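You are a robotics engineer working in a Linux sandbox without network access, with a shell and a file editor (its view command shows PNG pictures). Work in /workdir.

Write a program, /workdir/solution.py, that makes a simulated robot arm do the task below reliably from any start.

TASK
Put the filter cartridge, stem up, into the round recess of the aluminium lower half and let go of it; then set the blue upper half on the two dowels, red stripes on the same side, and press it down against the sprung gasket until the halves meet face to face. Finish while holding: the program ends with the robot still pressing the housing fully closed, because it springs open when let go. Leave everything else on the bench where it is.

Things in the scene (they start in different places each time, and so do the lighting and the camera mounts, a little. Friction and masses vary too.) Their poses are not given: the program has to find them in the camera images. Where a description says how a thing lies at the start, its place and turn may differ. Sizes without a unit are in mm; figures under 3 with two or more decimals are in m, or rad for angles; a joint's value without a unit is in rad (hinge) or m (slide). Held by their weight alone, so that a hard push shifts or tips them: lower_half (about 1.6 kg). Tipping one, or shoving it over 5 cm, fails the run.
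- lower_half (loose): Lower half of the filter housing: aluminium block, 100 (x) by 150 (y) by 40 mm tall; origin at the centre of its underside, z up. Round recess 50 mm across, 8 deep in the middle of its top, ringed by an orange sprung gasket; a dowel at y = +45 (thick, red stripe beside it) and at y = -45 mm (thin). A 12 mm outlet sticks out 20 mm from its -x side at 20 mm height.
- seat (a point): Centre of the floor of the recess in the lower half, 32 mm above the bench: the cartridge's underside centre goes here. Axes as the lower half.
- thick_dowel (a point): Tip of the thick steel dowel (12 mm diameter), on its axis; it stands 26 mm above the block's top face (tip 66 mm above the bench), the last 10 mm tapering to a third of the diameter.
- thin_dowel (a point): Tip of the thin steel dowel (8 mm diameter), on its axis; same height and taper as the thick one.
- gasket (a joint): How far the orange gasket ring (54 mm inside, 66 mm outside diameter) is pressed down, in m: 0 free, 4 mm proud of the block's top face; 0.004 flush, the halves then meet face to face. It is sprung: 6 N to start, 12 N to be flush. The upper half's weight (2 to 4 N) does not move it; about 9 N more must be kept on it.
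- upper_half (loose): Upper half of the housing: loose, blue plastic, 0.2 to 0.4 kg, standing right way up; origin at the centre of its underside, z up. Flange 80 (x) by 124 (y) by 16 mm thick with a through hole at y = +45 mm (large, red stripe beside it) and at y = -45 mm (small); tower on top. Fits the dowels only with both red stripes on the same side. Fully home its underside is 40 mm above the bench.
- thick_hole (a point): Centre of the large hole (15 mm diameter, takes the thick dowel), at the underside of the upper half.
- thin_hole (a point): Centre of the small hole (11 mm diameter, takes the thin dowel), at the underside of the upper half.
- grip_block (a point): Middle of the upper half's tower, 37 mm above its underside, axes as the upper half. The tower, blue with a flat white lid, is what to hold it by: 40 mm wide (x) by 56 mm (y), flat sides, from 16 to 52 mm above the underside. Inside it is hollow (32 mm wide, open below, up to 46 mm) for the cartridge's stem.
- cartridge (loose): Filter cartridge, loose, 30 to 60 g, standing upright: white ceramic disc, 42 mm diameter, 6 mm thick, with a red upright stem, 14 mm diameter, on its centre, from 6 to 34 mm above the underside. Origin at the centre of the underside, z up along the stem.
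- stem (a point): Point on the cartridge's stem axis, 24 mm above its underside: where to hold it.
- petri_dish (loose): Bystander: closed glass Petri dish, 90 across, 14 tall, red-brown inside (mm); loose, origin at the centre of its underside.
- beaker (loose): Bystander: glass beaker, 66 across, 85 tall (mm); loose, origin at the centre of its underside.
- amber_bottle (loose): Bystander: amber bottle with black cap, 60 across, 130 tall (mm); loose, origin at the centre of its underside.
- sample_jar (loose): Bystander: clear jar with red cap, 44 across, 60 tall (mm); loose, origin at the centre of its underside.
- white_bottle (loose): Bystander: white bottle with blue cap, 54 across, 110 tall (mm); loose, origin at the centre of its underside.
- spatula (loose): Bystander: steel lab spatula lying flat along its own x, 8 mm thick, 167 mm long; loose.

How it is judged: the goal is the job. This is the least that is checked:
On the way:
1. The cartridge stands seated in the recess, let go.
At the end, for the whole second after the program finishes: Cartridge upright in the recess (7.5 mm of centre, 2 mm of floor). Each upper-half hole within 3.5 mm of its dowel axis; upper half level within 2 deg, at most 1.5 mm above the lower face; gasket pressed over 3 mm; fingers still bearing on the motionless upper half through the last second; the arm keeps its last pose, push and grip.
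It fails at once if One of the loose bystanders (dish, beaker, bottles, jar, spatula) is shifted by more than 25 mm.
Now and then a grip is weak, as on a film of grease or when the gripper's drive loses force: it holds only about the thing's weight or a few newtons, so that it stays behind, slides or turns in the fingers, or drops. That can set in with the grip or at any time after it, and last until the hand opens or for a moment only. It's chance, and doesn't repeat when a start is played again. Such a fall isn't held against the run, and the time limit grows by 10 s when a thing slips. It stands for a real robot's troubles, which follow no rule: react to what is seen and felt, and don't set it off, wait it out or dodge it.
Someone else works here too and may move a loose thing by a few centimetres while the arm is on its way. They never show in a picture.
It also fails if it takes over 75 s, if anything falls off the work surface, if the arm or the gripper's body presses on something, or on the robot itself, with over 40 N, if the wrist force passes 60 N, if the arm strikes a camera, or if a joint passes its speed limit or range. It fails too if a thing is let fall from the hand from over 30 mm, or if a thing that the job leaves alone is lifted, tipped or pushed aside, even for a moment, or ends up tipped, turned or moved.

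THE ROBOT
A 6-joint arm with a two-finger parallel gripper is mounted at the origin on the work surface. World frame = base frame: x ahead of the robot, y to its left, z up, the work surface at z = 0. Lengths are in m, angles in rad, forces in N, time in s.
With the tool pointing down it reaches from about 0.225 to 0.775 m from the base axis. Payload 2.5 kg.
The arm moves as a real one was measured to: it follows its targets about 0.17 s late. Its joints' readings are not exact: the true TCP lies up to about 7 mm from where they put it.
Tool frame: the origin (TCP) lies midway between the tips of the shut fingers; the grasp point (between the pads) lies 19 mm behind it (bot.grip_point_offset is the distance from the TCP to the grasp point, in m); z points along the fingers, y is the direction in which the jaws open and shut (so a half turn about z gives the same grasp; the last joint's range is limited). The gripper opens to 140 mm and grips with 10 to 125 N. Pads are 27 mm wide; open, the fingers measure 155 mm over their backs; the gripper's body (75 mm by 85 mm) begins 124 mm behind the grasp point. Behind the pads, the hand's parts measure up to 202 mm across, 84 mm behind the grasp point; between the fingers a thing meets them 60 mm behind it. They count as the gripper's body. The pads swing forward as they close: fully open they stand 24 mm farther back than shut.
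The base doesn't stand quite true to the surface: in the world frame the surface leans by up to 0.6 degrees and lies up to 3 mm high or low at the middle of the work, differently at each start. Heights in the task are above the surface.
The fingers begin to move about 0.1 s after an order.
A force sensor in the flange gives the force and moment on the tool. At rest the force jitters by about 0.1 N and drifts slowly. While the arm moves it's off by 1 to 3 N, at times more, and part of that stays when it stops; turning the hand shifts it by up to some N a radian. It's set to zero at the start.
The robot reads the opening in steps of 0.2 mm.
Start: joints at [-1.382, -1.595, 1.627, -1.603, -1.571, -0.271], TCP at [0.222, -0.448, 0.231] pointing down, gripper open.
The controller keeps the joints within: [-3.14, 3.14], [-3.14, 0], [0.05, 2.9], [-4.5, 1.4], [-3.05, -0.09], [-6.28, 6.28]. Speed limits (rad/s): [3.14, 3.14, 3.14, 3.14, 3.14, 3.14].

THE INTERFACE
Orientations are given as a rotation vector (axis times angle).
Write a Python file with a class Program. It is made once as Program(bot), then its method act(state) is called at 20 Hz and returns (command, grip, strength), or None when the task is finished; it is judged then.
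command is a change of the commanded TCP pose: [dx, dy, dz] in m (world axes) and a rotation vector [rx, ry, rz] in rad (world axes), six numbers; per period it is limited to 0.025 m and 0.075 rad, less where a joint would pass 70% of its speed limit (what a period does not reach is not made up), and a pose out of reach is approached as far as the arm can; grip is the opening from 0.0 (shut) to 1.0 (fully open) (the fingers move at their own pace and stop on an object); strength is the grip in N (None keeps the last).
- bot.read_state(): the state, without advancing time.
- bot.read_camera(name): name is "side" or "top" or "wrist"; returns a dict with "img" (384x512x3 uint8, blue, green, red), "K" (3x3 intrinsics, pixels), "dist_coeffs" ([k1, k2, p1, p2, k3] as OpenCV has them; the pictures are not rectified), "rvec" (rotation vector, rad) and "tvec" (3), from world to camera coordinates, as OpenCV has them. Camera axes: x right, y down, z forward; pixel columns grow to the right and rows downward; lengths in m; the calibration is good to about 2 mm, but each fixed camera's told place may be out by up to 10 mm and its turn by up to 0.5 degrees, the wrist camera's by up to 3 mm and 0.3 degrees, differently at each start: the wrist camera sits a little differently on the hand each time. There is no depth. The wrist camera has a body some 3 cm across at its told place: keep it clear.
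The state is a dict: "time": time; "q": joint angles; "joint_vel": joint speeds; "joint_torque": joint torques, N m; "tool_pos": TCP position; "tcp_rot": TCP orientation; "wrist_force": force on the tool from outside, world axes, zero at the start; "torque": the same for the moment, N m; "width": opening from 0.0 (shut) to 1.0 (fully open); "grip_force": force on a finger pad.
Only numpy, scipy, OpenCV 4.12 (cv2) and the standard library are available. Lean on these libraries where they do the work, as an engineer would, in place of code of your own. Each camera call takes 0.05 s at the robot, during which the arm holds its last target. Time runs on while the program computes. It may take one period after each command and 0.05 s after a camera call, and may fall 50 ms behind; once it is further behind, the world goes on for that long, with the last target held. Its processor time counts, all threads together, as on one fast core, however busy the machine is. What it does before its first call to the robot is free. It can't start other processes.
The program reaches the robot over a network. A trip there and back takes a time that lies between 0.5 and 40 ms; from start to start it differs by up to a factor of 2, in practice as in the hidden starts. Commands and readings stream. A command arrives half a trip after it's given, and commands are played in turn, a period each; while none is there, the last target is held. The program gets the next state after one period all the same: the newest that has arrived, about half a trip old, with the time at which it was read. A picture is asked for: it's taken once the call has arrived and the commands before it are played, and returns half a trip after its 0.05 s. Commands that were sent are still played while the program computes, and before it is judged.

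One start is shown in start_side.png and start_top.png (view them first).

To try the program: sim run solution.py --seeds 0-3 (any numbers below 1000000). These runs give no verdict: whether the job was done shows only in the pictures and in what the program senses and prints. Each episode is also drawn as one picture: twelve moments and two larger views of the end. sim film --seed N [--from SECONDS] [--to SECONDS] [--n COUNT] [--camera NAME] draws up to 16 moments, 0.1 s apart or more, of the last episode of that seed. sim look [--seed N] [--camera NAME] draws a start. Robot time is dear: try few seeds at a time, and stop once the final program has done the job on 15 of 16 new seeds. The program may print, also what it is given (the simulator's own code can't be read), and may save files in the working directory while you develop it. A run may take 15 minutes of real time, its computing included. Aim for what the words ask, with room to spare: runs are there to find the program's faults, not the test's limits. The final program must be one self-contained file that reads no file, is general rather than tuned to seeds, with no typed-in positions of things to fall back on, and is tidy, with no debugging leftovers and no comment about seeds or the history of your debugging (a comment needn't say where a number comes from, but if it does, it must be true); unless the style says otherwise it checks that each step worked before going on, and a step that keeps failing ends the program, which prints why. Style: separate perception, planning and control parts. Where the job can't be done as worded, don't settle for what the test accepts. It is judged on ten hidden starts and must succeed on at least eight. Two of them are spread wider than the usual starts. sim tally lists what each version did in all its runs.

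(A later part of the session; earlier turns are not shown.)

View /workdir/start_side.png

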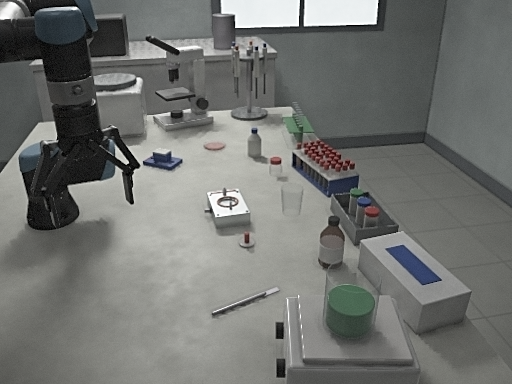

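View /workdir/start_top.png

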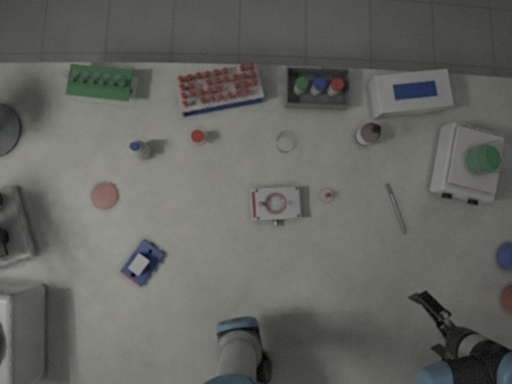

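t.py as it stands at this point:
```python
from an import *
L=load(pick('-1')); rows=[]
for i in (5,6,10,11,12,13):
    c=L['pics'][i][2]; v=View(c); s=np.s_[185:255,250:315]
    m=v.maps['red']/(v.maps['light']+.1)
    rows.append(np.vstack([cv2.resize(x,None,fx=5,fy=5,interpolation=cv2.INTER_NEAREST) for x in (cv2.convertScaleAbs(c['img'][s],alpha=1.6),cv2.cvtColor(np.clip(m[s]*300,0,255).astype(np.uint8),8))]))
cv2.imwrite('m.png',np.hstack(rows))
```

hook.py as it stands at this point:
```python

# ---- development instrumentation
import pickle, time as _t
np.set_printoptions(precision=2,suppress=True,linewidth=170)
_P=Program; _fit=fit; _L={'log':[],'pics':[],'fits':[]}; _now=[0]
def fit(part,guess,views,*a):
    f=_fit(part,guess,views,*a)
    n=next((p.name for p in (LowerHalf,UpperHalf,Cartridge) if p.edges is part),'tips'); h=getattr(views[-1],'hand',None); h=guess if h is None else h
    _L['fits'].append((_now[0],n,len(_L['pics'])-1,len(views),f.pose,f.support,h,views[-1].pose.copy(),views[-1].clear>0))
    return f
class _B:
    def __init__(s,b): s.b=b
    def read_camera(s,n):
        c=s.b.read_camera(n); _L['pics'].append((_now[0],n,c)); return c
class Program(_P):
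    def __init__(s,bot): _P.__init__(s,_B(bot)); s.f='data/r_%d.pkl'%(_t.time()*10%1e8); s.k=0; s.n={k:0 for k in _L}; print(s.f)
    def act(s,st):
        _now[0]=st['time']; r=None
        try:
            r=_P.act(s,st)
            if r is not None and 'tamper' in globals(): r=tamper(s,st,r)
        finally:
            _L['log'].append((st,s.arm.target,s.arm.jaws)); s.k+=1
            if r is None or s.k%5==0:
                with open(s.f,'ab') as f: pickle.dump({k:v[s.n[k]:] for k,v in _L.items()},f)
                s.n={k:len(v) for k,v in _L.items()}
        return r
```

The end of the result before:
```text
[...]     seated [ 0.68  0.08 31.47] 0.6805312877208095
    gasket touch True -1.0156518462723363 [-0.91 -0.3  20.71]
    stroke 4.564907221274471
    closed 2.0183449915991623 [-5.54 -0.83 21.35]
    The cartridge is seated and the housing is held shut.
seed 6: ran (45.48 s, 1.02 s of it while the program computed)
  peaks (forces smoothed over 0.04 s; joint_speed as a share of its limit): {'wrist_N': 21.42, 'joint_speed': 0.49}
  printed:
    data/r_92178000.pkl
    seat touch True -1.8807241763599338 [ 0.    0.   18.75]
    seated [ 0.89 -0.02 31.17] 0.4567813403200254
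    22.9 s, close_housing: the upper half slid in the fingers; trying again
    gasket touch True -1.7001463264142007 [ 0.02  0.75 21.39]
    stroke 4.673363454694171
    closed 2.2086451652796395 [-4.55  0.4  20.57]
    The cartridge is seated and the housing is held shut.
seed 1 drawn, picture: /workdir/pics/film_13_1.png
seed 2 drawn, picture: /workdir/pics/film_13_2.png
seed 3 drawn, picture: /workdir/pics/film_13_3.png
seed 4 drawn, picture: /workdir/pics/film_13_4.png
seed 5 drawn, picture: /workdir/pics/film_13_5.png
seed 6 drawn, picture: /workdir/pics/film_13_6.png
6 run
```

```bash
cd /workdir; sed -i "s|s.f='data/r_%d.pkl'%(_t.time()\*10%1e8)|s.f='data/r_%d_%s.pkl'%(_t.time()%1e7,__import__('os').urandom(2).hex())|" hook.py
cat > t.py <<'E'
import pickle,numpy as np,os
k=0
for f in ('data/r_92177430.pkl','data/r_92178000.pkl'):
    runs=[]
    with open(f,'rb') as h:
        try:
            while 1:
                c=pickle.load(h); st=c['log'][0][0]
                if st['time']==0: runs.append([c]); continue
                def cost(r):
                    l=r[-1]['log'][-1][0]; dt=st['time']-l['time']
                    return (dt<=0)*100+dt*.2+np.abs(st['q']-l['q']-l['joint_vel']*.05).sum()
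                min(runs,key=cost).append(c)
        except Exception as e: print(repr(e))
    for r in runs:
        k+=1; print(k,r[-1]['log'][-1][0]['time'])
        with open(f'data/r_0_s{k}.pkl','wb') as h:
            for c in r: pickle.dump(c,h)
    os.rename(f,f.replace('r_','x_'))
E
python3 t.py; for k in 1 2 3 4 5 6; do echo == $k; python3 an.py s$k f; done
```

```text
UnpicklingError('pickle data was truncated')
1 33.55
2 36.0833
3 26.6
4 34.1
EOFError('Ran out of input')
5 32.2833
6 44.1667
== 1
  0.0 tips       #0/1 [ 222.  -447.1  233.9] yaw -63.7 tilt [0. 0.] sup 1.00 inhand [-0.8 -0.5 -2.7]
  3.8 cartridge  #4/1 [398.8 302.6 -11.2] yaw -178.5 tilt [-0. -0.] sup 1.00 inhand [ 93.  -33.4 186.2]
  4.9 cartridge  #5/2 [398.9 302.4  -5.9] yaw -178.5 tilt [-1.3 -0.1] sup 0.91 inhand [  0.3   0.1 180.8]
  6.2 cartridge  #6/1 [397.8 301.7  -5.8] yaw -177.4 tilt [-1.1 -0.4] sup 0.84 inhand [-1.2 -0.  61.1]
 10.7 lower half #9/1 [447.3 -18.   -2.3] yaw 3.9 tilt [-0.  0.] sup 0.99 inhand [107.4  -6.3 177.2]
 11.9 lower half #10/1 [447.1 -17.6  -2.3] yaw 4.0 tilt [-0.  0.] sup 0.98 inhand [  0.2  -0.4 102.4]
 12.8 lower half #11/1 [447.  -17.5  -2.3] yaw 4.0 tilt [-0.  0.] sup 0.95 inhand [-0.  -0.1 63.3]
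 17.1 lower half #13/2 [447.3 -17.7  -2. ] yaw 4.0 tilt [-0.  0.] sup 0.95 inhand [ 70.    0.2 176.9]
 17.1 cartridge  #13/2 [448.6 -18.   29. ] yaw 146.1 tilt [-0.7  0.2] sup 0.95 inhand [ 71.4   0.4 145.8]
 18.9 upper half #14/1 [ 579.8 -374.5   -0.9] yaw -67.1 tilt [-0.  0.] sup 0.74 inhand [ 63.4  -7.4 175.8]
 18.9 upper half #14/1 [ 574.2 -376.8   -0.7] yaw 112.9 tilt [-0.  0.] sup 1.00 inhand [ 60.1  -2.4 175.6]
 21.2 upper half #15/1 [ 573.9 -376.4   -0.7] yaw 112.8 tilt [-0.   0.2] sup 0.94 inhand [-0.1 -0.5 65.2]
 22.8 upper half #16/1 [ 574.  -377.2    0.3] yaw 112.9 tilt [1.2 1. ] sup 0.98 inhand [-0.4  0.6 19.4]
 23.4 upper half #17/1 [ 574.  -376.8   10.9] yaw 112.9 tilt [0.9 0.8] sup 1.00 inhand [-0.1  0.6 19.8]
 26.9 upper half #18/1 [447.5 -17.1 152.4] yaw 3.9 tilt [-0.5 -1. ] sup 0.97 inhand [-0.6  0.3 22.4]
 26.9 lower half #18/1 [447.8 -18.1  -2. ] yaw 4.0 tilt [-0.  0.] sup 1.00 inhand [  0.5   0.1 176.8]
 27.8 upper half #19/1 [446.8 -18.5  80.5] yaw 4.5 tilt [ 0.7 -0.8] sup 0.97 inhand [-0.2  1.  21.9]
 27.8 lower half #19/1 [447.4 -17.9  -2. ] yaw 4.0 tilt [-0.  0.] sup 1.00 inhand [ -0.6   0.3 104.4]
== 2
  0.0 tips       #0/1 [ 220.4 -445.3  232.2] yaw -63.7 tilt [-0.  0.] sup 1.00 inhand [-3.1  0.1 -1. ]
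  3.6 cartridge  #4/1 [594.6  90.1  -0.4] yaw -140.3 tilt [0. 0.] sup 0.41 inhand [ 83.    4.9 175.4]
  3.6 cartridge  #4/1 [528.7 112.3  -5.5] yaw 161.6 tilt [-0. -0.] sup 0.41 inhand [ 21.4 -27.5 180.5]
  3.6 cartridge  #4/1 [560.7 101.7  -0.1] yaw -179.2 tilt [0. 0.] sup 0.27 inhand [ 51.3 -11.9 175.1]
  3.6 cartridge  #4/1 [594.1  96.6  15.9] yaw -107.2 tilt [-0.9 -8.8] sup 0.41 inhand [ 83.5  -1.7 159.1]
  3.6 cartridge  #4/1 [589.8 101.4  50.8] yaw -155.3 tilt [ 3.3 -9. ] sup 0.30 inhand [ 80.1  -7.1 124.2]
  3.6 cartridge  #4/1 [592.3 100.6  31.1] yaw -177.0 tilt [ -0.7 -15.5] sup 0.31 inhand [ 82.3  -5.9 143.9]
  3.6 cartridge  #4/1 [571.3  74.1  20.9] yaw 96.9 tilt [16.6 36.4] sup 0.28 inhand [ 57.4  16.9 154.1]
  3.6 cartridge  #4/1 [582.9  69.3  21.2] yaw 157.7 tilt [18.2 37. ] sup 0.39 inhand [ 68.1  23.5 153.8]
  3.6 cartridge  #4/1 [587.8  93.2  50.8] yaw -155.8 tilt [6.2 1.1] sup 0.23 inhand [ 76.7   0.7 124.2]
  3.6 cartridge  #4/1 [592.1 101.   51.1] yaw -142.2 tilt [-0.1 -9. ] sup 0.33 inhand [ 82.2  -6.3 123.9]
  3.6 cartridge  #4/1 [585.2 100.8  66. ] yaw -160.9 tilt [  8.2 -12.3] sup 0.27 inhand [ 75.4  -7.2 109. ]
  3.6 cartridge  #4/1 [597.7 120.9 116.1] yaw 110.4 tilt [-28.4 -32.4] sup 0.39 inhand [ 90.9 -25.1  58.9]
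  3.6 cartridge  #4/1 [586.5  88.7  61.6] yaw 171.4 tilt [ 0.7 44.2] sup 0.12 inhand [ 74.8   4.9 113.3]
  9.3 cartridge  #6/1 [594.1  90.4   1. ] yaw -160.7 tilt [ 0. -0.] sup 0.41 inhand [ 82.5   4.6 174. ]
  9.3 cartridge  #6/1 [528.3 111.8  -7.3] yaw 158.5 tilt [ 0. -0.] sup 0.39 inhand [ 21.  -27.  182.4]
  9.3 cartridge  #6/1 [557.5 102.5  -1.1] yaw 156.4 tilt [ 0. -0.] sup 0.28 inhand [ 48.3 -13.2 176.1]
  9.3 cartridge  #6/1 [600.9 114.7  33.9] yaw -140.3 tilt [-13.6 -37.9] sup 0.41 inhand [ 93.1 -18.4 141.1]
  9.3 cartridge  #6/1 [581.2  90.   20.6] yaw 173.9 tilt [21.3  5.4] sup 0.30 inhand [ 69.7   2.9 154.4]
  9.3 cartridge  #6/1 [592.1 101.9  38.6] yaw -178.1 tilt [ -1.2 -17. ] sup 0.28 inhand [ 82.4  -7.2 136.4]
  9.3 cartridge  #6/1 [581.8  80.7  17.9] yaw -168.6 tilt [-3.6 26. ] sup 0.36 inhand [ 68.8  12.1 157.1]
  9.3 cartridge  #6/1 [603.7  96.3  12.4] yaw 159.1 tilt [-17.   -7.9] sup 0.28 inhand [ 92.9   0.2 162.6]
  9.3 cartridge  #6/1 [580.9  80.4  46.1] yaw 159.1 tilt [20.2 22. ] sup 0.42 inhand [ 67.9  12.3 128.9]
  9.3 cartridge  #6/1 [585.1  96.6  70.2] yaw -176.0 tilt [10.6  2.8] sup 0.27 inhand [ 74.6  -3.  104.8]
  9.3 cartridge  #6/1 [584.5 109.2 132.4] yaw 170.8 tilt [  3.8 -18.5] sup 0.25 inhand [ 76.  -15.6  42.6]
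  9.3 cartridge  #6/1 [586.1  83.9  89. ] yaw -137.8 tilt [-11.1  28.3] sup 0.33 inhand [73.6  9.6 86. ]
  9.3 cartridge  #6/1 [589.   83.2  57.8] yaw -163.9 tilt [ 16.1 -55. ] sup 0.08 inhand [ 76.4  10.8 117.2]
 10.9 cartridge  #7/1 [574.1 291.6  -7.7] yaw 172.8 tilt [-0. -0.] sup 1.00 inhand [ 96.3  12.1 182.7]
 12.0 cartridge  #8/2 [573.5 292.7   1. ] yaw 172.8 tilt [-0.7 -0.8] sup 0.88 inhand [ -0.1  -1.2 173.9]
 13.2 cartridge  #9/1 [572.2 292.6   1. ] yaw -152.9 tilt [-0.2 -0.2] sup 0.83 inhand [-1.2 -0.2 61.2]
 17.7 lower half #12/1 [541.2  38.4   1.6] yaw -18.7 tilt [0. 0.] sup 0.99 inhand [ 99.8   3.4 173.3]
 18.8 lower half #13/1 [540.5  39.2   1.6] yaw -18.7 tilt [-0.  0.] sup 1.00 inhand [ -0.3  -0.8 103.1]
 19.6 lower half #14/1 [540.3  39.5   1.6] yaw -18.7 tilt [-0.  0.] sup 0.98 inhand [-0.1 -0.2 64.7]
 23.9 lower half #16/2 [540.8  38.9   1.8] yaw -18.6 tilt [-0.  0.] sup 0.96 inhand [ 70.2   0.6 173.1]
 23.9 cartridge  #16/2 [541.8  38.6  33.2] yaw -157.6 tilt [-0.9 -0.1] sup 1.00 inhand [ 71.1   0.9 141.7]
 25.5 upper half #17/1 [ 545.7 -301.7   -1. ] yaw -33.2 tilt [-0.  0.] sup 0.76 inhand [ 59.4   4.6 175.9]
 25.5 upper half #17/1 [ 542.5 -306.5   -0.4] yaw 146.7 tilt [-0.  0.] sup 1.00 inhand [ 58.9  10.4 175.3]
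 28.4 upper half #18/1 [ 542.8 -305.3   -0.5] yaw 146.7 tilt [-0.2  0.6] sup 1.00 inhand [ 1.2 -0.4 65.4]
 29.9 upper half #19/1 [ 543.3 -306.1    0.1] yaw 146.6 tilt [0.3 1.9] sup 1.00 inhand [-0.3  0.6 19.7]
 30.5 upper half #20/1 [ 543.  -305.9   10.9] yaw 146.6 tilt [0.3 1.8] sup 1.00 inhand [-0.4  0.7 20.1]
 35.2 upper half #21/1 [540.6  38.1 153.4] yaw -18.8 tilt [0.6 0.6] sup 0.98 inhand [ 0.3  0.5 21.3]
 35.2 lower half #21/1 [540.2  39.    1.8] yaw -18.6 tilt [-0.  0.] sup 1.00 inhand [ -0.4   1.1 172.9]
== 3
  0.0 tips       #0/1 [ 223.2 -444.9  232.9] yaw -63.7 tilt [-0. -0.] sup 1.00 inhand [-2.2 -2.6 -1.7]
  4.1 cartridge  #4/1 [511.5 354.5  -0.2] yaw -141.5 tilt [-0. -0.] sup 0.95 inhand [ 87.2  14.1 175.2]
  5.1 cartridge  #5/2 [511.2 354.2   0.3] yaw -141.5 tilt [0.2 0.2] sup 0.83 inhand [ -0.1   0.1 174.7]
  6.3 cartridge  #6/1 [510.7 353.8   0.3] yaw -174.7 tilt [-0.3 -0.4] sup 0.72 inhand [-0.6  0.1 61.3]
 11.0 lower half #9/1 [615.7 -20.1   1.6] yaw 20.8 tilt [0. 0.] sup 0.97 inhand [115.4  13.3 173.3]
 12.2 lower half #10/1 [615.1 -20.2   1.6] yaw 20.9 tilt [-0.  0.] sup 0.98 inhand [ -0.3   0.2 105.3]
 13.0 lower half #11/1 [614.9 -20.2   1.6] yaw 21.0 tilt [-0.  0.] sup 0.96 inhand [-0.1  0.  66.7]
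 17.8 lower half #13/2 [615.4 -20.3   2.5] yaw 20.8 tilt [-0.  0.] sup 0.95 inhand [ 70.2   0.  172.4]
 17.8 cartridge  #13/2 [615.4 -20.5  34. ] yaw 148.6 tilt [0.3 0.5] sup 1.00 inhand [ 70.2   0.3 140.9]
 19.1 upper half #14/1 [ 590.  -242.8    2.7] yaw -38.5 tilt [-0.  0.] sup 0.75 inhand [ 77.9   8.6 172.2]
 19.1 upper half #14/1 [ 586.3 -247.4    3.1] yaw 141.5 tilt [-0.  0.] sup 1.00 inhand [ 76.2  14.3 171.9]
 21.8 upper half #15/1 [ 586.  -246.9    2.8] yaw 141.4 tilt [0.3 0.5] sup 1.00 inhand [ 0.1 -0.5 65.5]
 23.2 upper half #16/1 [ 586.2 -247.3    2.8] yaw 141.3 tilt [0.6 1.3] sup 1.00 inhand [-0.2  0.2 20.4]
 23.8 upper half #17/1 [ 585.9 -247.3    3. ] yaw 141.4 tilt [0.7 1.3] sup 1.00 inhand [-0.3  0.2 31.5]
== 4
  0.0 tips       #0/1 [ 222.2 -447.6  230.2] yaw -63.7 tilt [-0.  0.] sup 1.00 inhand [-0.2 -0.5  1. ]
  4.6 cartridge  #4/1 [480.9 338.4  -2.4] yaw -159.7 tilt [-0.  0.] sup 0.97 inhand [ 92.    2.9 177.4]
  5.7 cartridge  #5/2 [480.4 338.    2.4] yaw -159.7 tilt [-0.1  1. ] sup 0.70 inhand [ -0.3   0.1 172.6]
  7.0 cartridge  #6/1 [479.3 337.3   2.4] yaw -154.8 tilt [0.7 1.3] sup 0.74 inhand [-1.2 -0.1 61.1]
 11.6 lower half #9/1 [697.4 -15.1   5.1] yaw -18.9 tilt [-0. -0.] sup 0.99 inhand [116.6   1.4 169.8]
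 12.7 lower half #10/1 [696.7 -15.1   5.1] yaw -18.9 tilt [-0.  0.] sup 0.99 inhand [ -0.3   0.  102.8]
 13.6 lower half #11/1 [696.6 -15.1   5.1] yaw -18.9 tilt [-0.  0.] sup 0.97 inhand [-0.1 -0.  64.4]
 17.8 lower half #13/2 [697.  -15.2   5.5] yaw -18.8 tilt [-0.  0.] sup 0.98 inhand [ 70.1   0.1 169.4]
 17.8 cartridge  #13/2 [698.3 -15.7  36.8] yaw 168.6 tilt [0.6 0.7] sup 0.97 inhand [ 71.4   0.6 138.1]
 19.4 upper half #14/1 [ 491.5 -318.4    5.9] yaw -78.1 tilt [-0.  0.] sup 1.00 inhand [ 74.1  -1.6 169.1]
 19.4 upper half #14/1 [ 485.7 -319.6    6.1] yaw 101.9 tilt [-0.  0.] sup 0.76 inhand [ 69.9   2.5 168.9]
 23.4 upper half #15/1 [ 491.5 -318.2    6.5] yaw -78.2 tilt [-1.   0.8] sup 0.93 inhand [-0.1  0.2 64.6]
 24.9 upper half #16/1 [ 492.2 -318.8    7.6] yaw -78.3 tilt [-2.1  0.3] sup 1.00 inhand [-0.4 -0.5 19.2]
 25.5 upper half #17/1 [ 491.8 -318.4   18.5] yaw -78.1 tilt [-2.1  0.3] sup 1.00 inhand [-0.4 -0.4 19.5]
 28.1 upper half #18/1 [696.7 -15.  154.3] yaw -19.0 tilt [-1.4 -1.7] sup 1.00 inhand [-0.8 -0.3 20.2]
 28.1 lower half #18/1 [697.1 -15.4   5.5] yaw -18.9 tilt [-0.  0.] sup 1.00 inhand [ -0.6  -1.1 169. ]
 29.0 upper half #19/1 [696.4 -15.3  86.5] yaw -18.7 tilt [-0.5 -1.8] sup 1.00 inhand [-0.7  0.1 21. ]
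 29.0 lower half #19/1 [696.9 -15.3   5.5] yaw -18.9 tilt [-0.  0.] sup 1.00 inhand [ -1.   -0.6 102. ]
== 5
  0.0 tips       #0/1 [ 222.2 -449.2  231.4] yaw -63.7 tilt [ 0. -0.] sup 1.00 inhand [ 1.2  0.3 -0.2]
  2.5 cartridge  #4/1 [ 513.2 -280.    -4.2] yaw -143.5 tilt [-0.  0.] sup 0.98 inhand [ 93.    4.6 179.3]
  3.6 cartridge  #5/2 [ 513.  -279.6   -3.7] yaw -143.5 tilt [-0.  -0.3] sup 0.92 inhand [  0.   -0.3 178.6]
  4.8 cartridge  #6/1 [ 512.8 -279.4   -3.7] yaw -153.9 tilt [-0.9  1.1] sup 0.86 inhand [-0.3 -0.1 61.3]
  9.6 lower half #9/1 [546.8 141.6   3. ] yaw -9.8 tilt [-0. -0.] sup 1.00 inhand [109.6  -0.7 171.9]
 10.8 lower half #10/1 [546. 142.   3.] yaw -9.8 tilt [-0. -0.] sup 0.99 inhand [ -0.3  -0.6 104.3]
 11.6 lower half #11/1 [545.8 142.2   3. ] yaw -9.7 tilt [-0.  0.] sup 0.98 inhand [-0.1 -0.1 65.7]
 16.1 lower half #13/2 [546.3 141.9   3. ] yaw -9.7 tilt [ 0. -0.] sup 0.96 inhand [ 70.1   0.4 171.9]
 16.1 cartridge  #13/2 [547.  141.8  34.4] yaw -111.3 tilt [-0.5 -0.4] sup 1.00 inhand [ 70.8   0.6 140.5]
 17.5 upper half #14/1 [373.6 334.9   3.9] yaw -133.7 tilt [-0. -0.] sup 0.76 inhand [ 62.6   2.2 171.1]
 17.5 upper half #14/1 [369.3 339.1   4.3] yaw 46.3 tilt [-0. -0.] sup 1.00 inhand [ 62.2  -3.8 170.7]
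 20.4 upper half #15/1 [368.9 339.5   4.3] yaw 46.2 tilt [-0.9 -1.1] sup 0.99 inhand [-0.6 -0.  65.2]
 21.9 upper half #16/1 [369.1 340.4   3.4] yaw 45.9 tilt [ 0.6 -1. ] sup 0.95 inhand [-0.6 -0.5 21.2]
 22.5 upper half #17/1 [368.7 340.3  14.1] yaw 45.8 tilt [ 0.4 -1.4] sup 0.94 inhand [-0.6 -0.6 21.6]
 24.9 upper half #18/1 [545.9 142.8 154.4] yaw -9.4 tilt [-0.8 -2.2] sup 0.94 inhand [-1.3 -0.5 20.3]
 24.9 lower half #18/1 [546.1 141.5   3. ] yaw -9.7 tilt [-0. -0.] sup 1.00 inhand [ -0.1  -1.1 171.7]
 25.9 upper half #19/1 [545.6 141.1  84.4] yaw -9.7 tilt [-0.4 -1.8] sup 0.94 inhand [-0.9 -0.3 20.7]
 25.9 lower half #19/1 [545.8 141.7   3. ] yaw -9.7 tilt [ 0. -0.] sup 1.00 inhand [ -1.6  -0.6 102.2]
== 6
  0.0 tips       #0/1 [ 221.  -447.   234.6] yaw -63.7 tilt [-0. -0.] sup 1.00 inhand [-1.3  0.3 -3.4]
  2.5 cartridge  #4/1 [ 503.3 -446.1   -6.7] yaw 169.8 tilt [0. 0.] sup 1.00 inhand [ 86.1  -2.4 181.8]
  3.6 cartridge  #5/2 [ 502.8 -445.6    1.8] yaw 169.8 tilt [1.  0.6] sup 0.84 inhand [ -0.5  -0.  173.1]
  4.8 cartridge  #6/1 [ 502.4 -444.7    1.8] yaw 146.7 tilt [0.1 0.1] sup 0.83 inhand [-0.9 -0.4 61.3]
 10.0 lower half #9/1 [617.4  95.5   4.9] yaw -5.5 tilt [-0.  0.] sup 1.00 inhand [110.6  -4.1 170.1]
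 11.2 lower half #10/1 [617.   95.5   4.9] yaw -5.5 tilt [-0.  0.] sup 0.98 inhand [ -0.1  -0.  109.3]
 12.0 lower half #11/1 [616.9  95.5   4.9] yaw -5.4 tilt [-0.  0.] sup 0.97 inhand [-0.  -0.  69.9]
 16.4 lower half #13/2 [617.2  95.4   4.9] yaw -5.4 tilt [-0.  0.] sup 0.98 inhand [ 69.9   0.1 170. ]
 16.4 cartridge  #13/2 [618.   95.3  36.1] yaw -163.1 tilt [0.4 0.1] sup 0.95 inhand [ 70.8   0.3 138.8]
 17.9 upper half #14/1 [502.2 386.5   5.9] yaw -147.3 tilt [-0. -0.] sup 1.00 inhand [ 69.3   3.7 169. ]
 17.9 upper half #14/1 [499.  391.5   5.5] yaw 32.7 tilt [-0. -0.] sup 0.75 inhand [ 69.8  -2.2 169.5]
 20.8 upper half #15/1 [501.7 386.4   6.2] yaw -147.4 tilt [-0.3  0.5] sup 1.00 inhand [ 0.2 -0.5 64.9]
 22.3 upper half #16/1 [502.3 386.5   7. ] yaw -147.5 tilt [-1.3  1.2] sup 1.00 inhand [-0.2  0.3 19.5]
 22.9 upper half #17/1 [502.  386.4   6.7] yaw -147.5 tilt [-1.2  1. ] sup 1.00 inhand [-0.2  0.3 31.1]
 27.4 upper half #18/1 [502.4 386.5   5.8] yaw -147.5 tilt [ 0. -0.] sup 1.00 inhand [ 60.3   0.2 169.2]
 27.4 upper half #18/1 [499.3 391.4   5.3] yaw 32.6 tilt [-0. -0.] sup 0.75 inhand [ 60.8  -5.7 169.7]
 30.4 upper half #19/1 [501.8 386.5   6. ] yaw -147.6 tilt [-0.4  0.4] sup 1.00 inhand [ 0.3 -0.5 64.9]
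 31.8 upper half #20/1 [502.6 386.7   7. ] yaw -147.5 tilt [-1.5  1.1] sup 1.00 inhand [-0.2  0.5 19.4]
 32.4 upper half #21/1 [502.1 386.4  17.6] yaw -147.5 tilt [-1.3  1.1] sup 1.00 inhand [-0.2  0.5 19.8]
 36.6 upper half #22/1 [616.7  95.3 153.9] yaw -5.4 tilt [ 0.1 -1.2] sup 1.00 inhand [-0.   0.6 20.7]
 36.6 lower half #22/1 [617.3  95.1   4.9] yaw -5.5 tilt [-0.  0.] sup 1.00 inhand [  0.1  -0.  169.7]
 37.6 upper half #23/1 [616.9  95.   86. ] yaw -5.5 tilt [ 0.1 -1.2] sup 1.00 inhand [ 0.   0.7 21.4]
 37.6 lower half #23/1 [616.9  95.3   4.9] yaw -5.5 tilt [-0.  0.] sup 1.00 inhand [ -0.2   0.7 102.5]
```

```bash
cd /workdir; python3 an.py s3 l 7.4 16 4; echo; python3 an.py s3 l 22.8 26.6 2;echo;  python3 an.py s6 l 22 23.5 2; python3 an.py s6 l 6 14 8; python3 an.py s3 p 4 5 6 7 8 11 12 17
```

View /workdir/m.png

```bash
cd /workdir; mkdir -p tops; for s in $(seq 100 159); do p=$(sim look --seed $s --camera top | awk '{print $2}'); mv $p tops/$s.png; done; ls tops | wc -l
```

```text
7.59 [510.8 353.8  16.3] [-0.  0. -0.] F [0.1 6.1 0.3] w 17.8/0 g 0
7.79 [510.9 353.9  16.4] [-0.1 -0.   1. ] F [0.3 5.9 1.8] w 12.0/0 g 30
8.05 [510.6 353.8  18.5] [0.2 0.1 9.8] F [ 0.1  6.7 -1.1] w 12.5/0 g 20
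8.25 [510.8 353.9  26.6] [-0.1 -0.   1.6] F [ 0.1  6.3 -0.5] w 12.5/0 g 20
8.51 [510.7 353.8  28.1] [ 0.  -0.   5.7] F [ 0.3  6.  -0.5] w 12.5/0 g 20
8.71 [510.4 353.7  35.6] [ 0.3  0.1 38. ] F [ 0.4  6.  -2.1] w 12.5/0 g 20
8.91 [510.9 353.9  72. ] [-0.1 -0.1 57.7] F [-0.4  5.8 -2.3] w 12.5/0 g 20
9.11 [511.4 354.1 124.9] [-0.7 -0.3 44.5] F [ 0.2  5.7 -0.2] w 12.5/0 g 20
9.31 [511.3 354.1 164.1] [-0.7 -4.8 10.9] F [0.6 6.6 0.5] w 12.5/0 g 20
9.51 [510.6 347.6 173.9] [ -1.  -33.    1.1] F [ 0.3  7.5 -0.4] w 12.5/0 g 20
9.71 [509.9 314.8 174.9] [ -2.1 -62.7   0.1] F [0.8 7.6 0.1] w 12.5/0 g 20
9.91 [508.8 254.7 175.2] [ -3.2 -80.7  -0.2] F [ 0.8  6.3 -0.6] w 12.5/0 g 20
10.11 [507.1 178.8 175.2] [ -3.7 -82.8  -0.2] F [1.3 5.6 0.5] w 12.5/0 g 20
10.31 [504.8 102.1 175.1] [ -3.2 -68.6  -0.1] F [ 2.5  3.7 -0.2] w 12.5/0 g 20
10.51 [502.6  39.7 175. ] [ -2.  -40.9  -0. ] F [ 2.3  2.8 -0.7] w 12.5/0 g 20
10.71 [501.    3.7 175. ] [-0.5 -9.5  0. ] F [ 1.7  2.9 -0. ] w 12.5/0 g 20
10.91 [500.5  -4.9 174.9] [-0.  -0.9  0.1] F [ 1.9  4.2 -0.4] w 12.5/0 g 20
11.17 [500.7  -5.8 174.9] [10.9 -1.4 -6.4] F [ 1.7  4.1 -0.3] w 12.5/0 g 20
11.37 [513.1  -7.3 168. ] [ 39.   -4.9 -23.5] F [0.8 4.5 0.9] w 12.5/0 g 20
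11.57 [550.2 -12.1 146.4] [ 46.4  -5.7 -28.3] F [ 1.1  3.7 -0.7] w 12.5/0 g 20
11.77 [592.  -17.3 121.3] [ 23.7  -2.8 -14.4] F [ 2.4  3.9 -0.3] w 12.5/0 g 20
11.97 [612.3 -19.7 108.5] [ 3.4 -0.4 -1.6] F [ 2.4  3.5 -0.6] w 12.5/0 g 20
12.17 [615.3 -20.1 106.9] [ 0.3 -0.  -1.5] F [ 1.4  3.9 -0.4] w 12.5/0 g 20
12.43 [615.8 -20.2 103.6] [ -0.5  -0.  -23.5] F [1.5 3.9 1.2] w 12.5/0 g 20
12.62 [615.4 -20.2  82.2] [ -0.3  -0.  -14. ] F [ 1.7  4.1 -0.5] w 12.5/0 g 20
12.82 [615.  -20.2  69.6] [ 0.1 -0.  -1.5] F [ 1.5  4.3 -0.5] w 12.5/0 g 20
13.08 [615.  -20.2  68.2] [ 0. -0. -0.] F [ 1.6  4.  -0.1] w 12.5/0 g 20
13.28 [615.  -20.2  68. ] [ 0.  -0.  -1.7] F [1.9 4.2 0.1] w 12.5/0 g 20
13.48 [615.  -20.2  66.4] [ 0.  -0.  -2.5] F [ 1.7  3.8 -0. ] w 12.5/0 g 20
13.68 [615.  -20.2  64.1] [ 0.  -0.  -2.5] F [ 1.9  4.1 -0.4] w 12.5/0 g 20
13.88 [615.  -20.2  61.7] [ 0.  -0.  -2.5] F [ 1.7  4.  -0.3] w 12.5/0 g 20
14.08 [615.  -20.2  59.3] [ 0.  -0.  -2.5] F [1.8 4.3 0. ] w 12.5/0 g 20
14.28 [615.  -20.2  56.8] [ 0.  -0.  -2.5] F [1.5 4.3 0. ] w 12.5/0 g 20
14.48 [615.  -20.2  54.5] [ 0.  -0.  -2.5] F [ 1.2  4.3 -0.6] w 12.5/0 g 20
14.68 [615.  -20.2  52.1] [ 0.  -0.  -2.5] F [ 1.6  4.1 -0.2] w 12.5/0 g 20
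14.88 [615.  -20.2  49.7] [ 0.  -0.  -2.5] F [ 1.8  4.2 -0.1] w 12.5/0 g 20
15.08 [615.1 -20.2  47.4] [-0.1 -0.  -2.7] F [1.4 4.  2.4] w 12.5/0 g 20
15.28 [615.2 -20.2  45.1] [-0.2 -0.  -2.2] F [1.5 4.3 1.8] w 12.7/0 g 20
15.48 [615.2 -20.2  43.4] [-0.1 -0.  -0.5] F [1.7 4.2 2.2] w 12.7/0 g 20
15.68 [615.1 -20.2  43. ] [-0.1 -0.  -0.1] F [1.5 4.1 0. ] w 20.5/27 g 0
15.88 [615.1 -20.2  42.9] [-0.  -0.   5.5] F [1.5 4.  0.2] w 26.7/27 g 0

22.82 [ 586.  -246.9   23.2] [ 0.  -0.  -0.3] F [-0.1  6.7  0.2] w 62.1/0 g 0
22.93 [ 586.  -246.9   22.9] [ 0.  -0.  -0.1] F [-0.   6.7  0.4] w 62.1/0 g 0
23.02 [ 586.  -246.9   22.9] [ 0.  0. -0.] F [-0.5  6.8  0.5] w 41.7/0 g 0
23.12 [ 586.2 -247.    23.2] [-0.2  0.1 -0.3] F [-0.2  6.9  4.1] w 38.1/0 g 62
23.23 [ 586.2 -247.    23.2] [-0.2  0.1  0.8] F [0.  7.  3.9] w 38.1/0 g 62
23.38 [ 586. -247.   23.] [-0.   0.   7.7] F [ 0.2  6.8 -0.9] w 39.5/0 g 18
23.48 [ 585.9 -246.9   25. ] [ 0.1 -0.1  9.8] F [-0.3  6.5 -1.7] w 39.5/0 g 17
23.58 [ 585.9 -246.9   29.8] [ 0.1 -0.1  5. ] F [-1.4  7.4 -1.1] w 39.5/0 g 15
23.68 [ 586.  -246.9   33.1] [ 0.  -0.   1.7] F [-0.9  7.4 -1.3] w 39.5/0 g 14
23.78 [ 586.  -246.9   34.3] [ 0.  -0.   0.6] F [-0.4  7.1 -1.4] w 39.3/0 g 15
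23.95 [ 586.  -246.9   34.7] [ 0.  -0.   0.2] F [ 0.   7.1 -1.6] w 39.3/0 g 17
24.05 [ 586.  -246.9   34.7] [ 0.  -0.  -0.6] F [-0.2  6.5 -1.8] w 39.3/0 g 17
24.15 [ 586.  -246.9   34.7] [ 0.  -0.  -2.1] F [-1.2  7.3  0.5] w 39.3/0 g 17
24.25 [ 586.  -246.9   34.1] [-0. -0. -3.] F [-1.1  7.5  1.8] w 39.3/0 g 17
24.35 [ 586.  -246.9   32.8] [-0.1  0.  -3.2] F [-1.3  7.1  2.2] w 39.3/0 g 18
24.45 [ 586.  -246.9   31.4] [-0.  -0.  -3.3] F [-1.4  7.5  2. ] w 39.3/0 g 19
24.55 [ 586.1 -246.9   29.9] [-0.1 -0.  -3.3] F [-0.9  7.5  1.6] w 39.3/0 g 19
24.65 [ 586.  -246.9   28.4] [-0.1 -0.  -3.4] F [-1.2  7.9  1.8] w 39.3/0 g 20
24.75 [ 586.  -246.9   26.9] [-0.1  0.  -3.4] F [-1.1  7.9  1.8] w 39.3/0 g 21
24.85 [ 586.1 -247.    25.4] [-0.1  0.  -2.6] F [-0.7  7.   2.1] w 39.5/0 g 17
24.95 [ 586.1 -247.    24. ] [-0.1  0.  -1.2] F [-0.9  7.4  1.6] w 39.5/0 g 17
25.05 [ 586.1 -247.    23.3] [-0.1  0.  -0.5] F [-1.   7.2  1.6] w 39.5/56 g 17
25.15 [ 586.1 -247.    23.1] [-0.1  0.  -0.2] F [-1.   7.2  1.9] w 39.5/56 g 17
25.25 [ 586.  -246.9   22.9] [-0. -0. -0.] F [-0.1  7.   0.4] w 55.1/56 g 0
25.35 [ 586.  -246.9   22.8] [-0. -0. -0.] F [-0.3  6.5  0.4] w 55.6/56 g 0
25.45 [ 586.  -246.9   22.8] [0.  0.  1.5] F [-0.1  6.8  0.5] w 55.6/56 g 0
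25.55 [ 585.9 -246.9   23. ] [ 0.1 -0.1 12.7] F [-0.3  6.8 -0.5] w 55.6/56 g 0
25.65 [ 585.8 -246.8   26.2] [ 0.2 -0.1 30.5] F [-0.5  7.  -1.3] w 55.6/56 g 0
25.75 [ 585.8 -246.8   37. ] [ 0.2 -0.1 47.1] F [-0.3  7.  -1.9] w 55.6/56 g 0
25.85 [ 586.  -247.    56.1] [ 0.   0.  57.6] F [ 0.3  7.1 -0.9] w 55.6/56 g 0
25.95 [ 586.3 -247.2   81.5] [-0.3  0.2 59.7] F [-0.1  7.2  0.3] w 55.6/56 g 0
26.05 [ 586.6 -247.3  109.5] [-0.6  0.4 52.7] F [0.7 6.7 0.5] w 55.6/56 g 0
26.15 [ 586.7 -247.4  135.8] [-0.7  0.5 37.7] F [-0.2  6.5  0.2] w 55.6/56 g 0
26.25 [ 586.6 -247.4  156.5] [-0.8  0.5 18.5] F [0.4 6.4 0.6] w 55.6/62 g 0
26.35 [ 586.4 -247.2  168.6] [-1.6  0.8  6.4] F [-0.2  6.4  0.8] w 55.6/62 g 0
26.45 [ 585.9 -247.   173.1] [-3.1  1.4  1.9] F [-0.7  6.6  0.2] w 61.9/62 g 0
26.55 [ 584.7 -246.4  174.4] [-5.   2.1  0.6] F [-0.4  6.3 -0.1] w 62.1/62 g 0

22.07 [501.7 386.4  26.2] [ 0. -0. -0.] F [-2.5 -6.6  0. ] w 41.7/0 g 0
22.18 [501.9 386.5  26.5] [-0.2 -0.1 -0.3] F [-2.7 -6.2  4.1] w 38.1/0 g 62
22.27 [501.9 386.5  26.5] [-0.2 -0.1  0.8] F [-2.7 -6.1  4.1] w 38.1/0 g 62
22.44 [501.7 386.5  26.4] [-0.1 -0.   7.6] F [-2.  -6.  -0.5] w 39.7/0 g 9
22.54 [501.6 386.4  28.5] [0.1 0.  9.7] F [-2.2 -5.7 -1.1] w 39.7/0 g 8
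22.64 [501.7 386.4  33.2] [ 0. -0.  5.] F [-2.8 -6.3 -1.2] w 39.7/0 g 7
22.74 [501.7 386.4  36.5] [-0.  -0.   1.7] F [-2.8 -6.6 -0.8] w 39.7/0 g 7
22.84 [501.6 386.4  37.6] [0.  0.  0.6] F [-2.8 -6.4 -0.5] w 39.7/0 g 7
23.00 [501.7 386.4  38. ] [0.  0.  0.1] F [-2.6 -6.5 -0.8] w 39.7/0 g 8
23.10 [501.6 386.4  38.1] [ 0.  -0.  -0.7] F [-2.4 -6.6 -0.5] w 39.7/0 g 8
23.20 [501.7 386.4  38.1] [ 0.  -0.  -2.1] F [-4.  -7.2  1. ] w 39.7/0 g 9
23.30 [501.6 386.4  37.3] [ 0.   0.  -2.9] F [-3.9 -7.1  1.1] w 39.7/0 g 9
23.40 [501.7 386.4  36.1] [ 0.   0.  -3.2] F [-3.6 -7.3  1. ] w 39.7/0 g 9
23.50 [501.7 386.4  34.7] [ 0.  -0.  -3.2] F [-4.  -6.8  0.9] w 39.7/0 g 9
6.22 [ 502.5 -444.8   18. ] [-0.1  0.1 -0.2] F [-1.4  0.2  1.8] w 12.0/0 g 30
6.68 [ 502.5 -444.8   26.9] [-0.1  0.   2.9] F [-1.2  0.2 -0.1] w 11.5/0 g 34
7.14 [ 502.3 -444.5   32.9] [ 0.1 -0.2 29.2] F [-1.2  0.2 -1.5] w 11.5/0 g 34
7.54 [ 502.8 -445.2  112.5] [-0.4  0.5 50.3] F [-1.1 -0.  -0.9] w 11.5/0 g 34
7.94 [ 502.6 -443.   173.1] [ 0.1 18.1  1.9] F [-1.4 -0.7  0.4] w 11.5/0 g 34
8.34 [ 503.5 -383.9  175. ] [ 0.4 63.4 -0. ] F [-2.3 -0.8  0.1] w 11.5/0 g 34
8.74 [ 505.9 -249.9  175.3] [-0.1 85.7 -0.3] F [-2.7  0.4  0.3] w 11.5/0 g 34
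9.14 [508.  -91.1 175.1] [-0.4 75.4 -0.1] F [-3.6  0.4  0.6] w 11.5/0 g 34
9.54 [508.7  31.9 175. ] [-0.1 36.5 -0. ] F [-4.2 -0.1 -0.2] w 11.5/0 g 34
9.94 [508.6  74.4 175. ] [0.  1.2 0. ] F [-4.3 -0.7 -0.4] w 11.5/0 g 34
10.41 [520.6  77.7 168.8] [ 36.8   6.8 -21. ] F [-6.1 -1.2  0.1] w 11.5/0 g 34
10.81 [595.1  91.2 127. ] [ 22.3   4.3 -12.8] F [-3.6 -1.3 -1.3] w 11.5/0 g 34
11.21 [617.1  95.5 114.2] [ 0.3  0.  -1.6] F [-4.1 -1.2 -0. ] w 11.5/0 g 34
11.68 [617.3  95.5  89. ] [ -0.3  -0.  -14.3] F [-3.7 -1.5 -0.4] w 11.5/0 g 34
12.13 [617.   95.5  74.6] [ 0. -0. -0.] F [-4.  -0.9 -0. ] w 11.5/0 g 34
12.53 [617.   95.5  72.9] [-0.   0.  -2.5] F [-4.1 -1.2  0.5] w 11.5/0 g 34
12.93 [617.   95.5  68.2] [ 0.   0.  -2.5] F [-4.1 -0.8  0.1] w 11.5/0 g 34
13.33 [617.   95.5  63.4] [ 0.  -0.  -2.5] F [-3.9 -1.3 -0.1] w 11.5/0 g 34
13.73 [617.   95.5  58.6] [ 0.   0.  -2.5] F [-3.9 -1.3 -0.5] w 11.5/0 g 34
```

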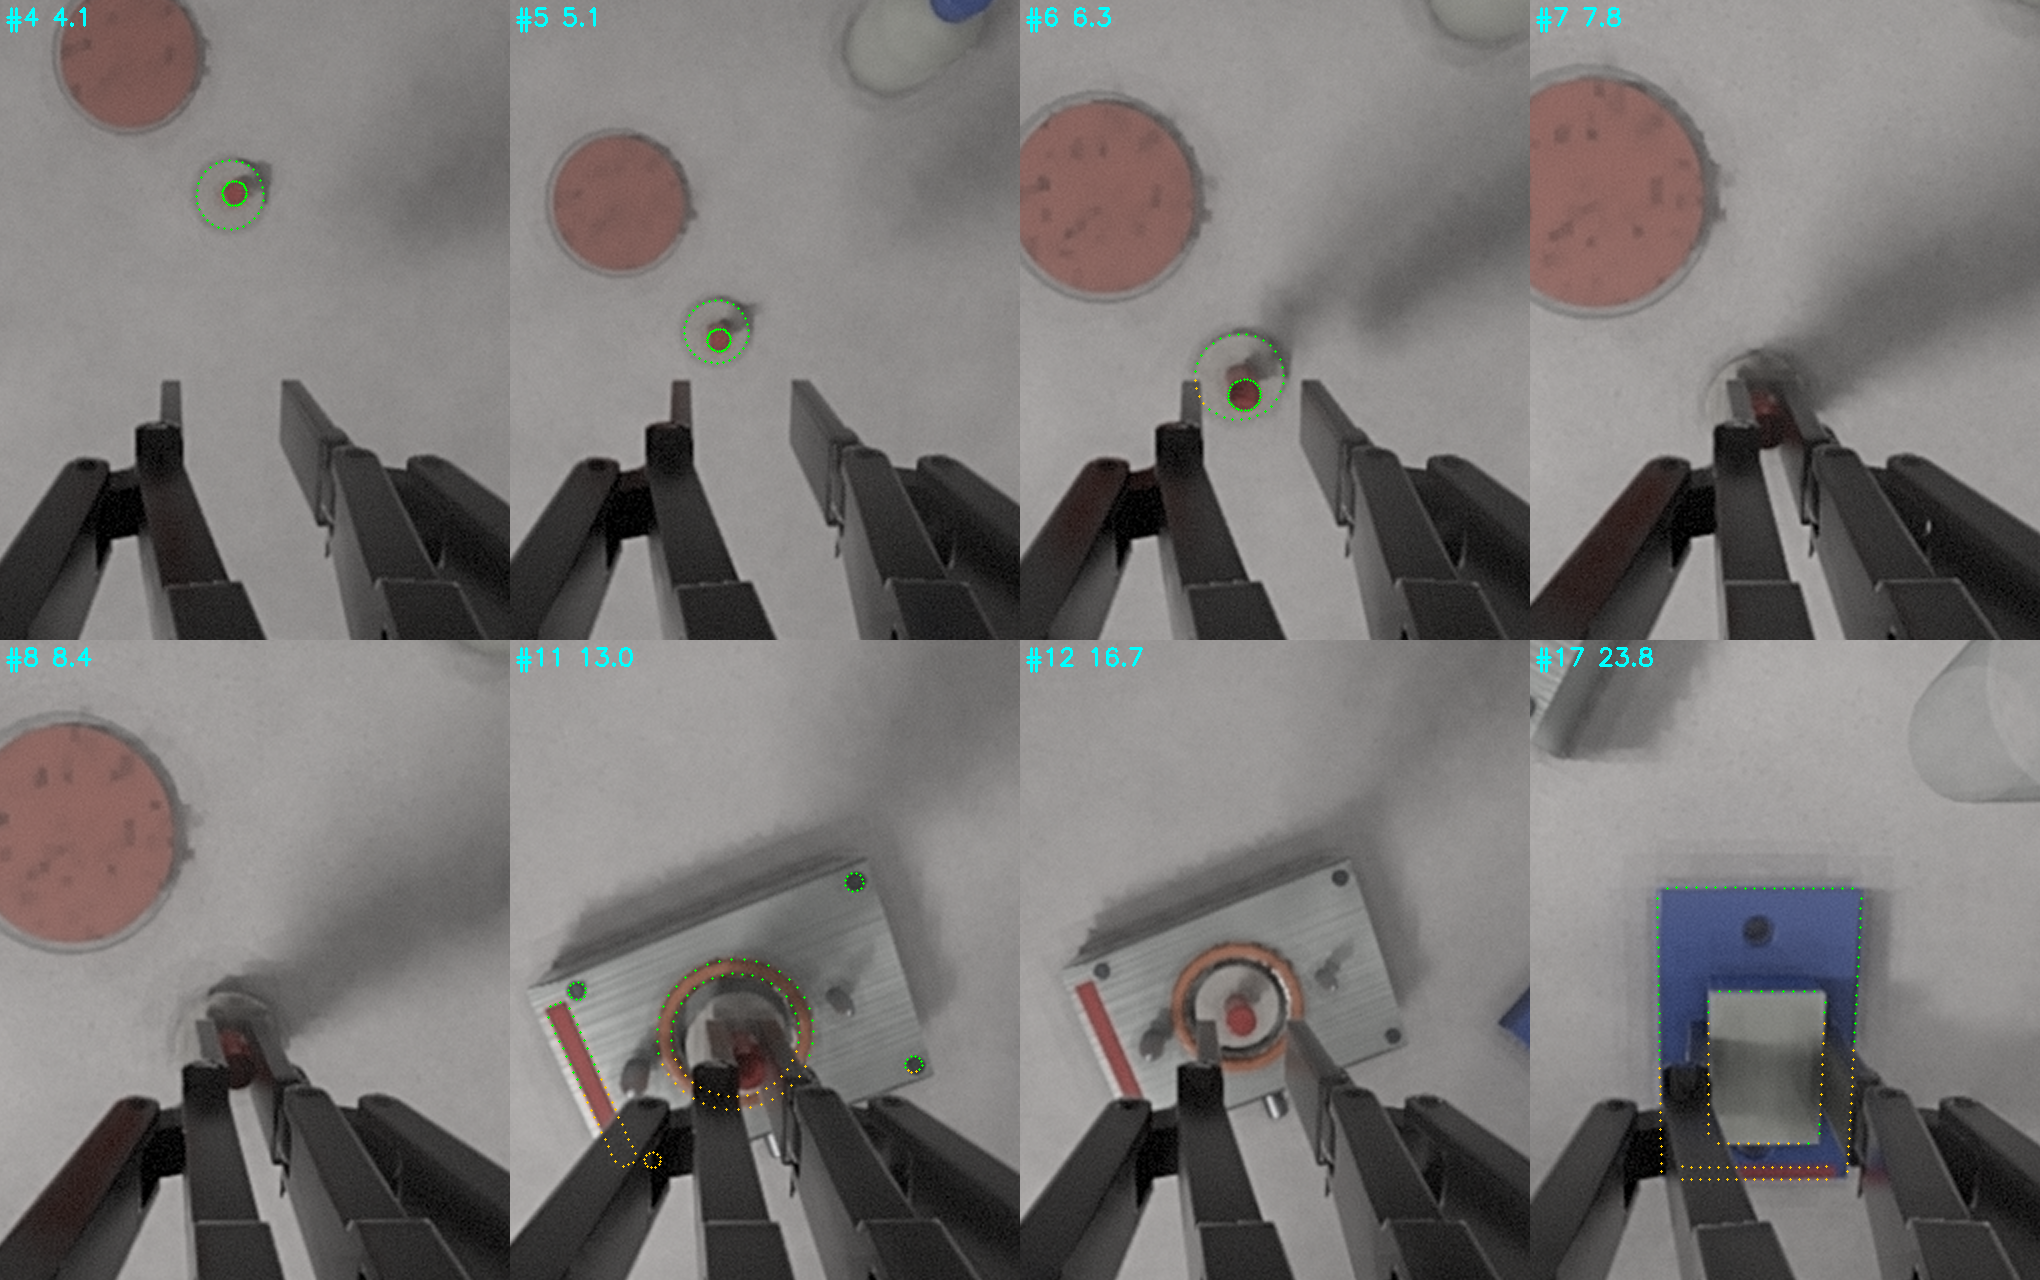

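```text
60
```

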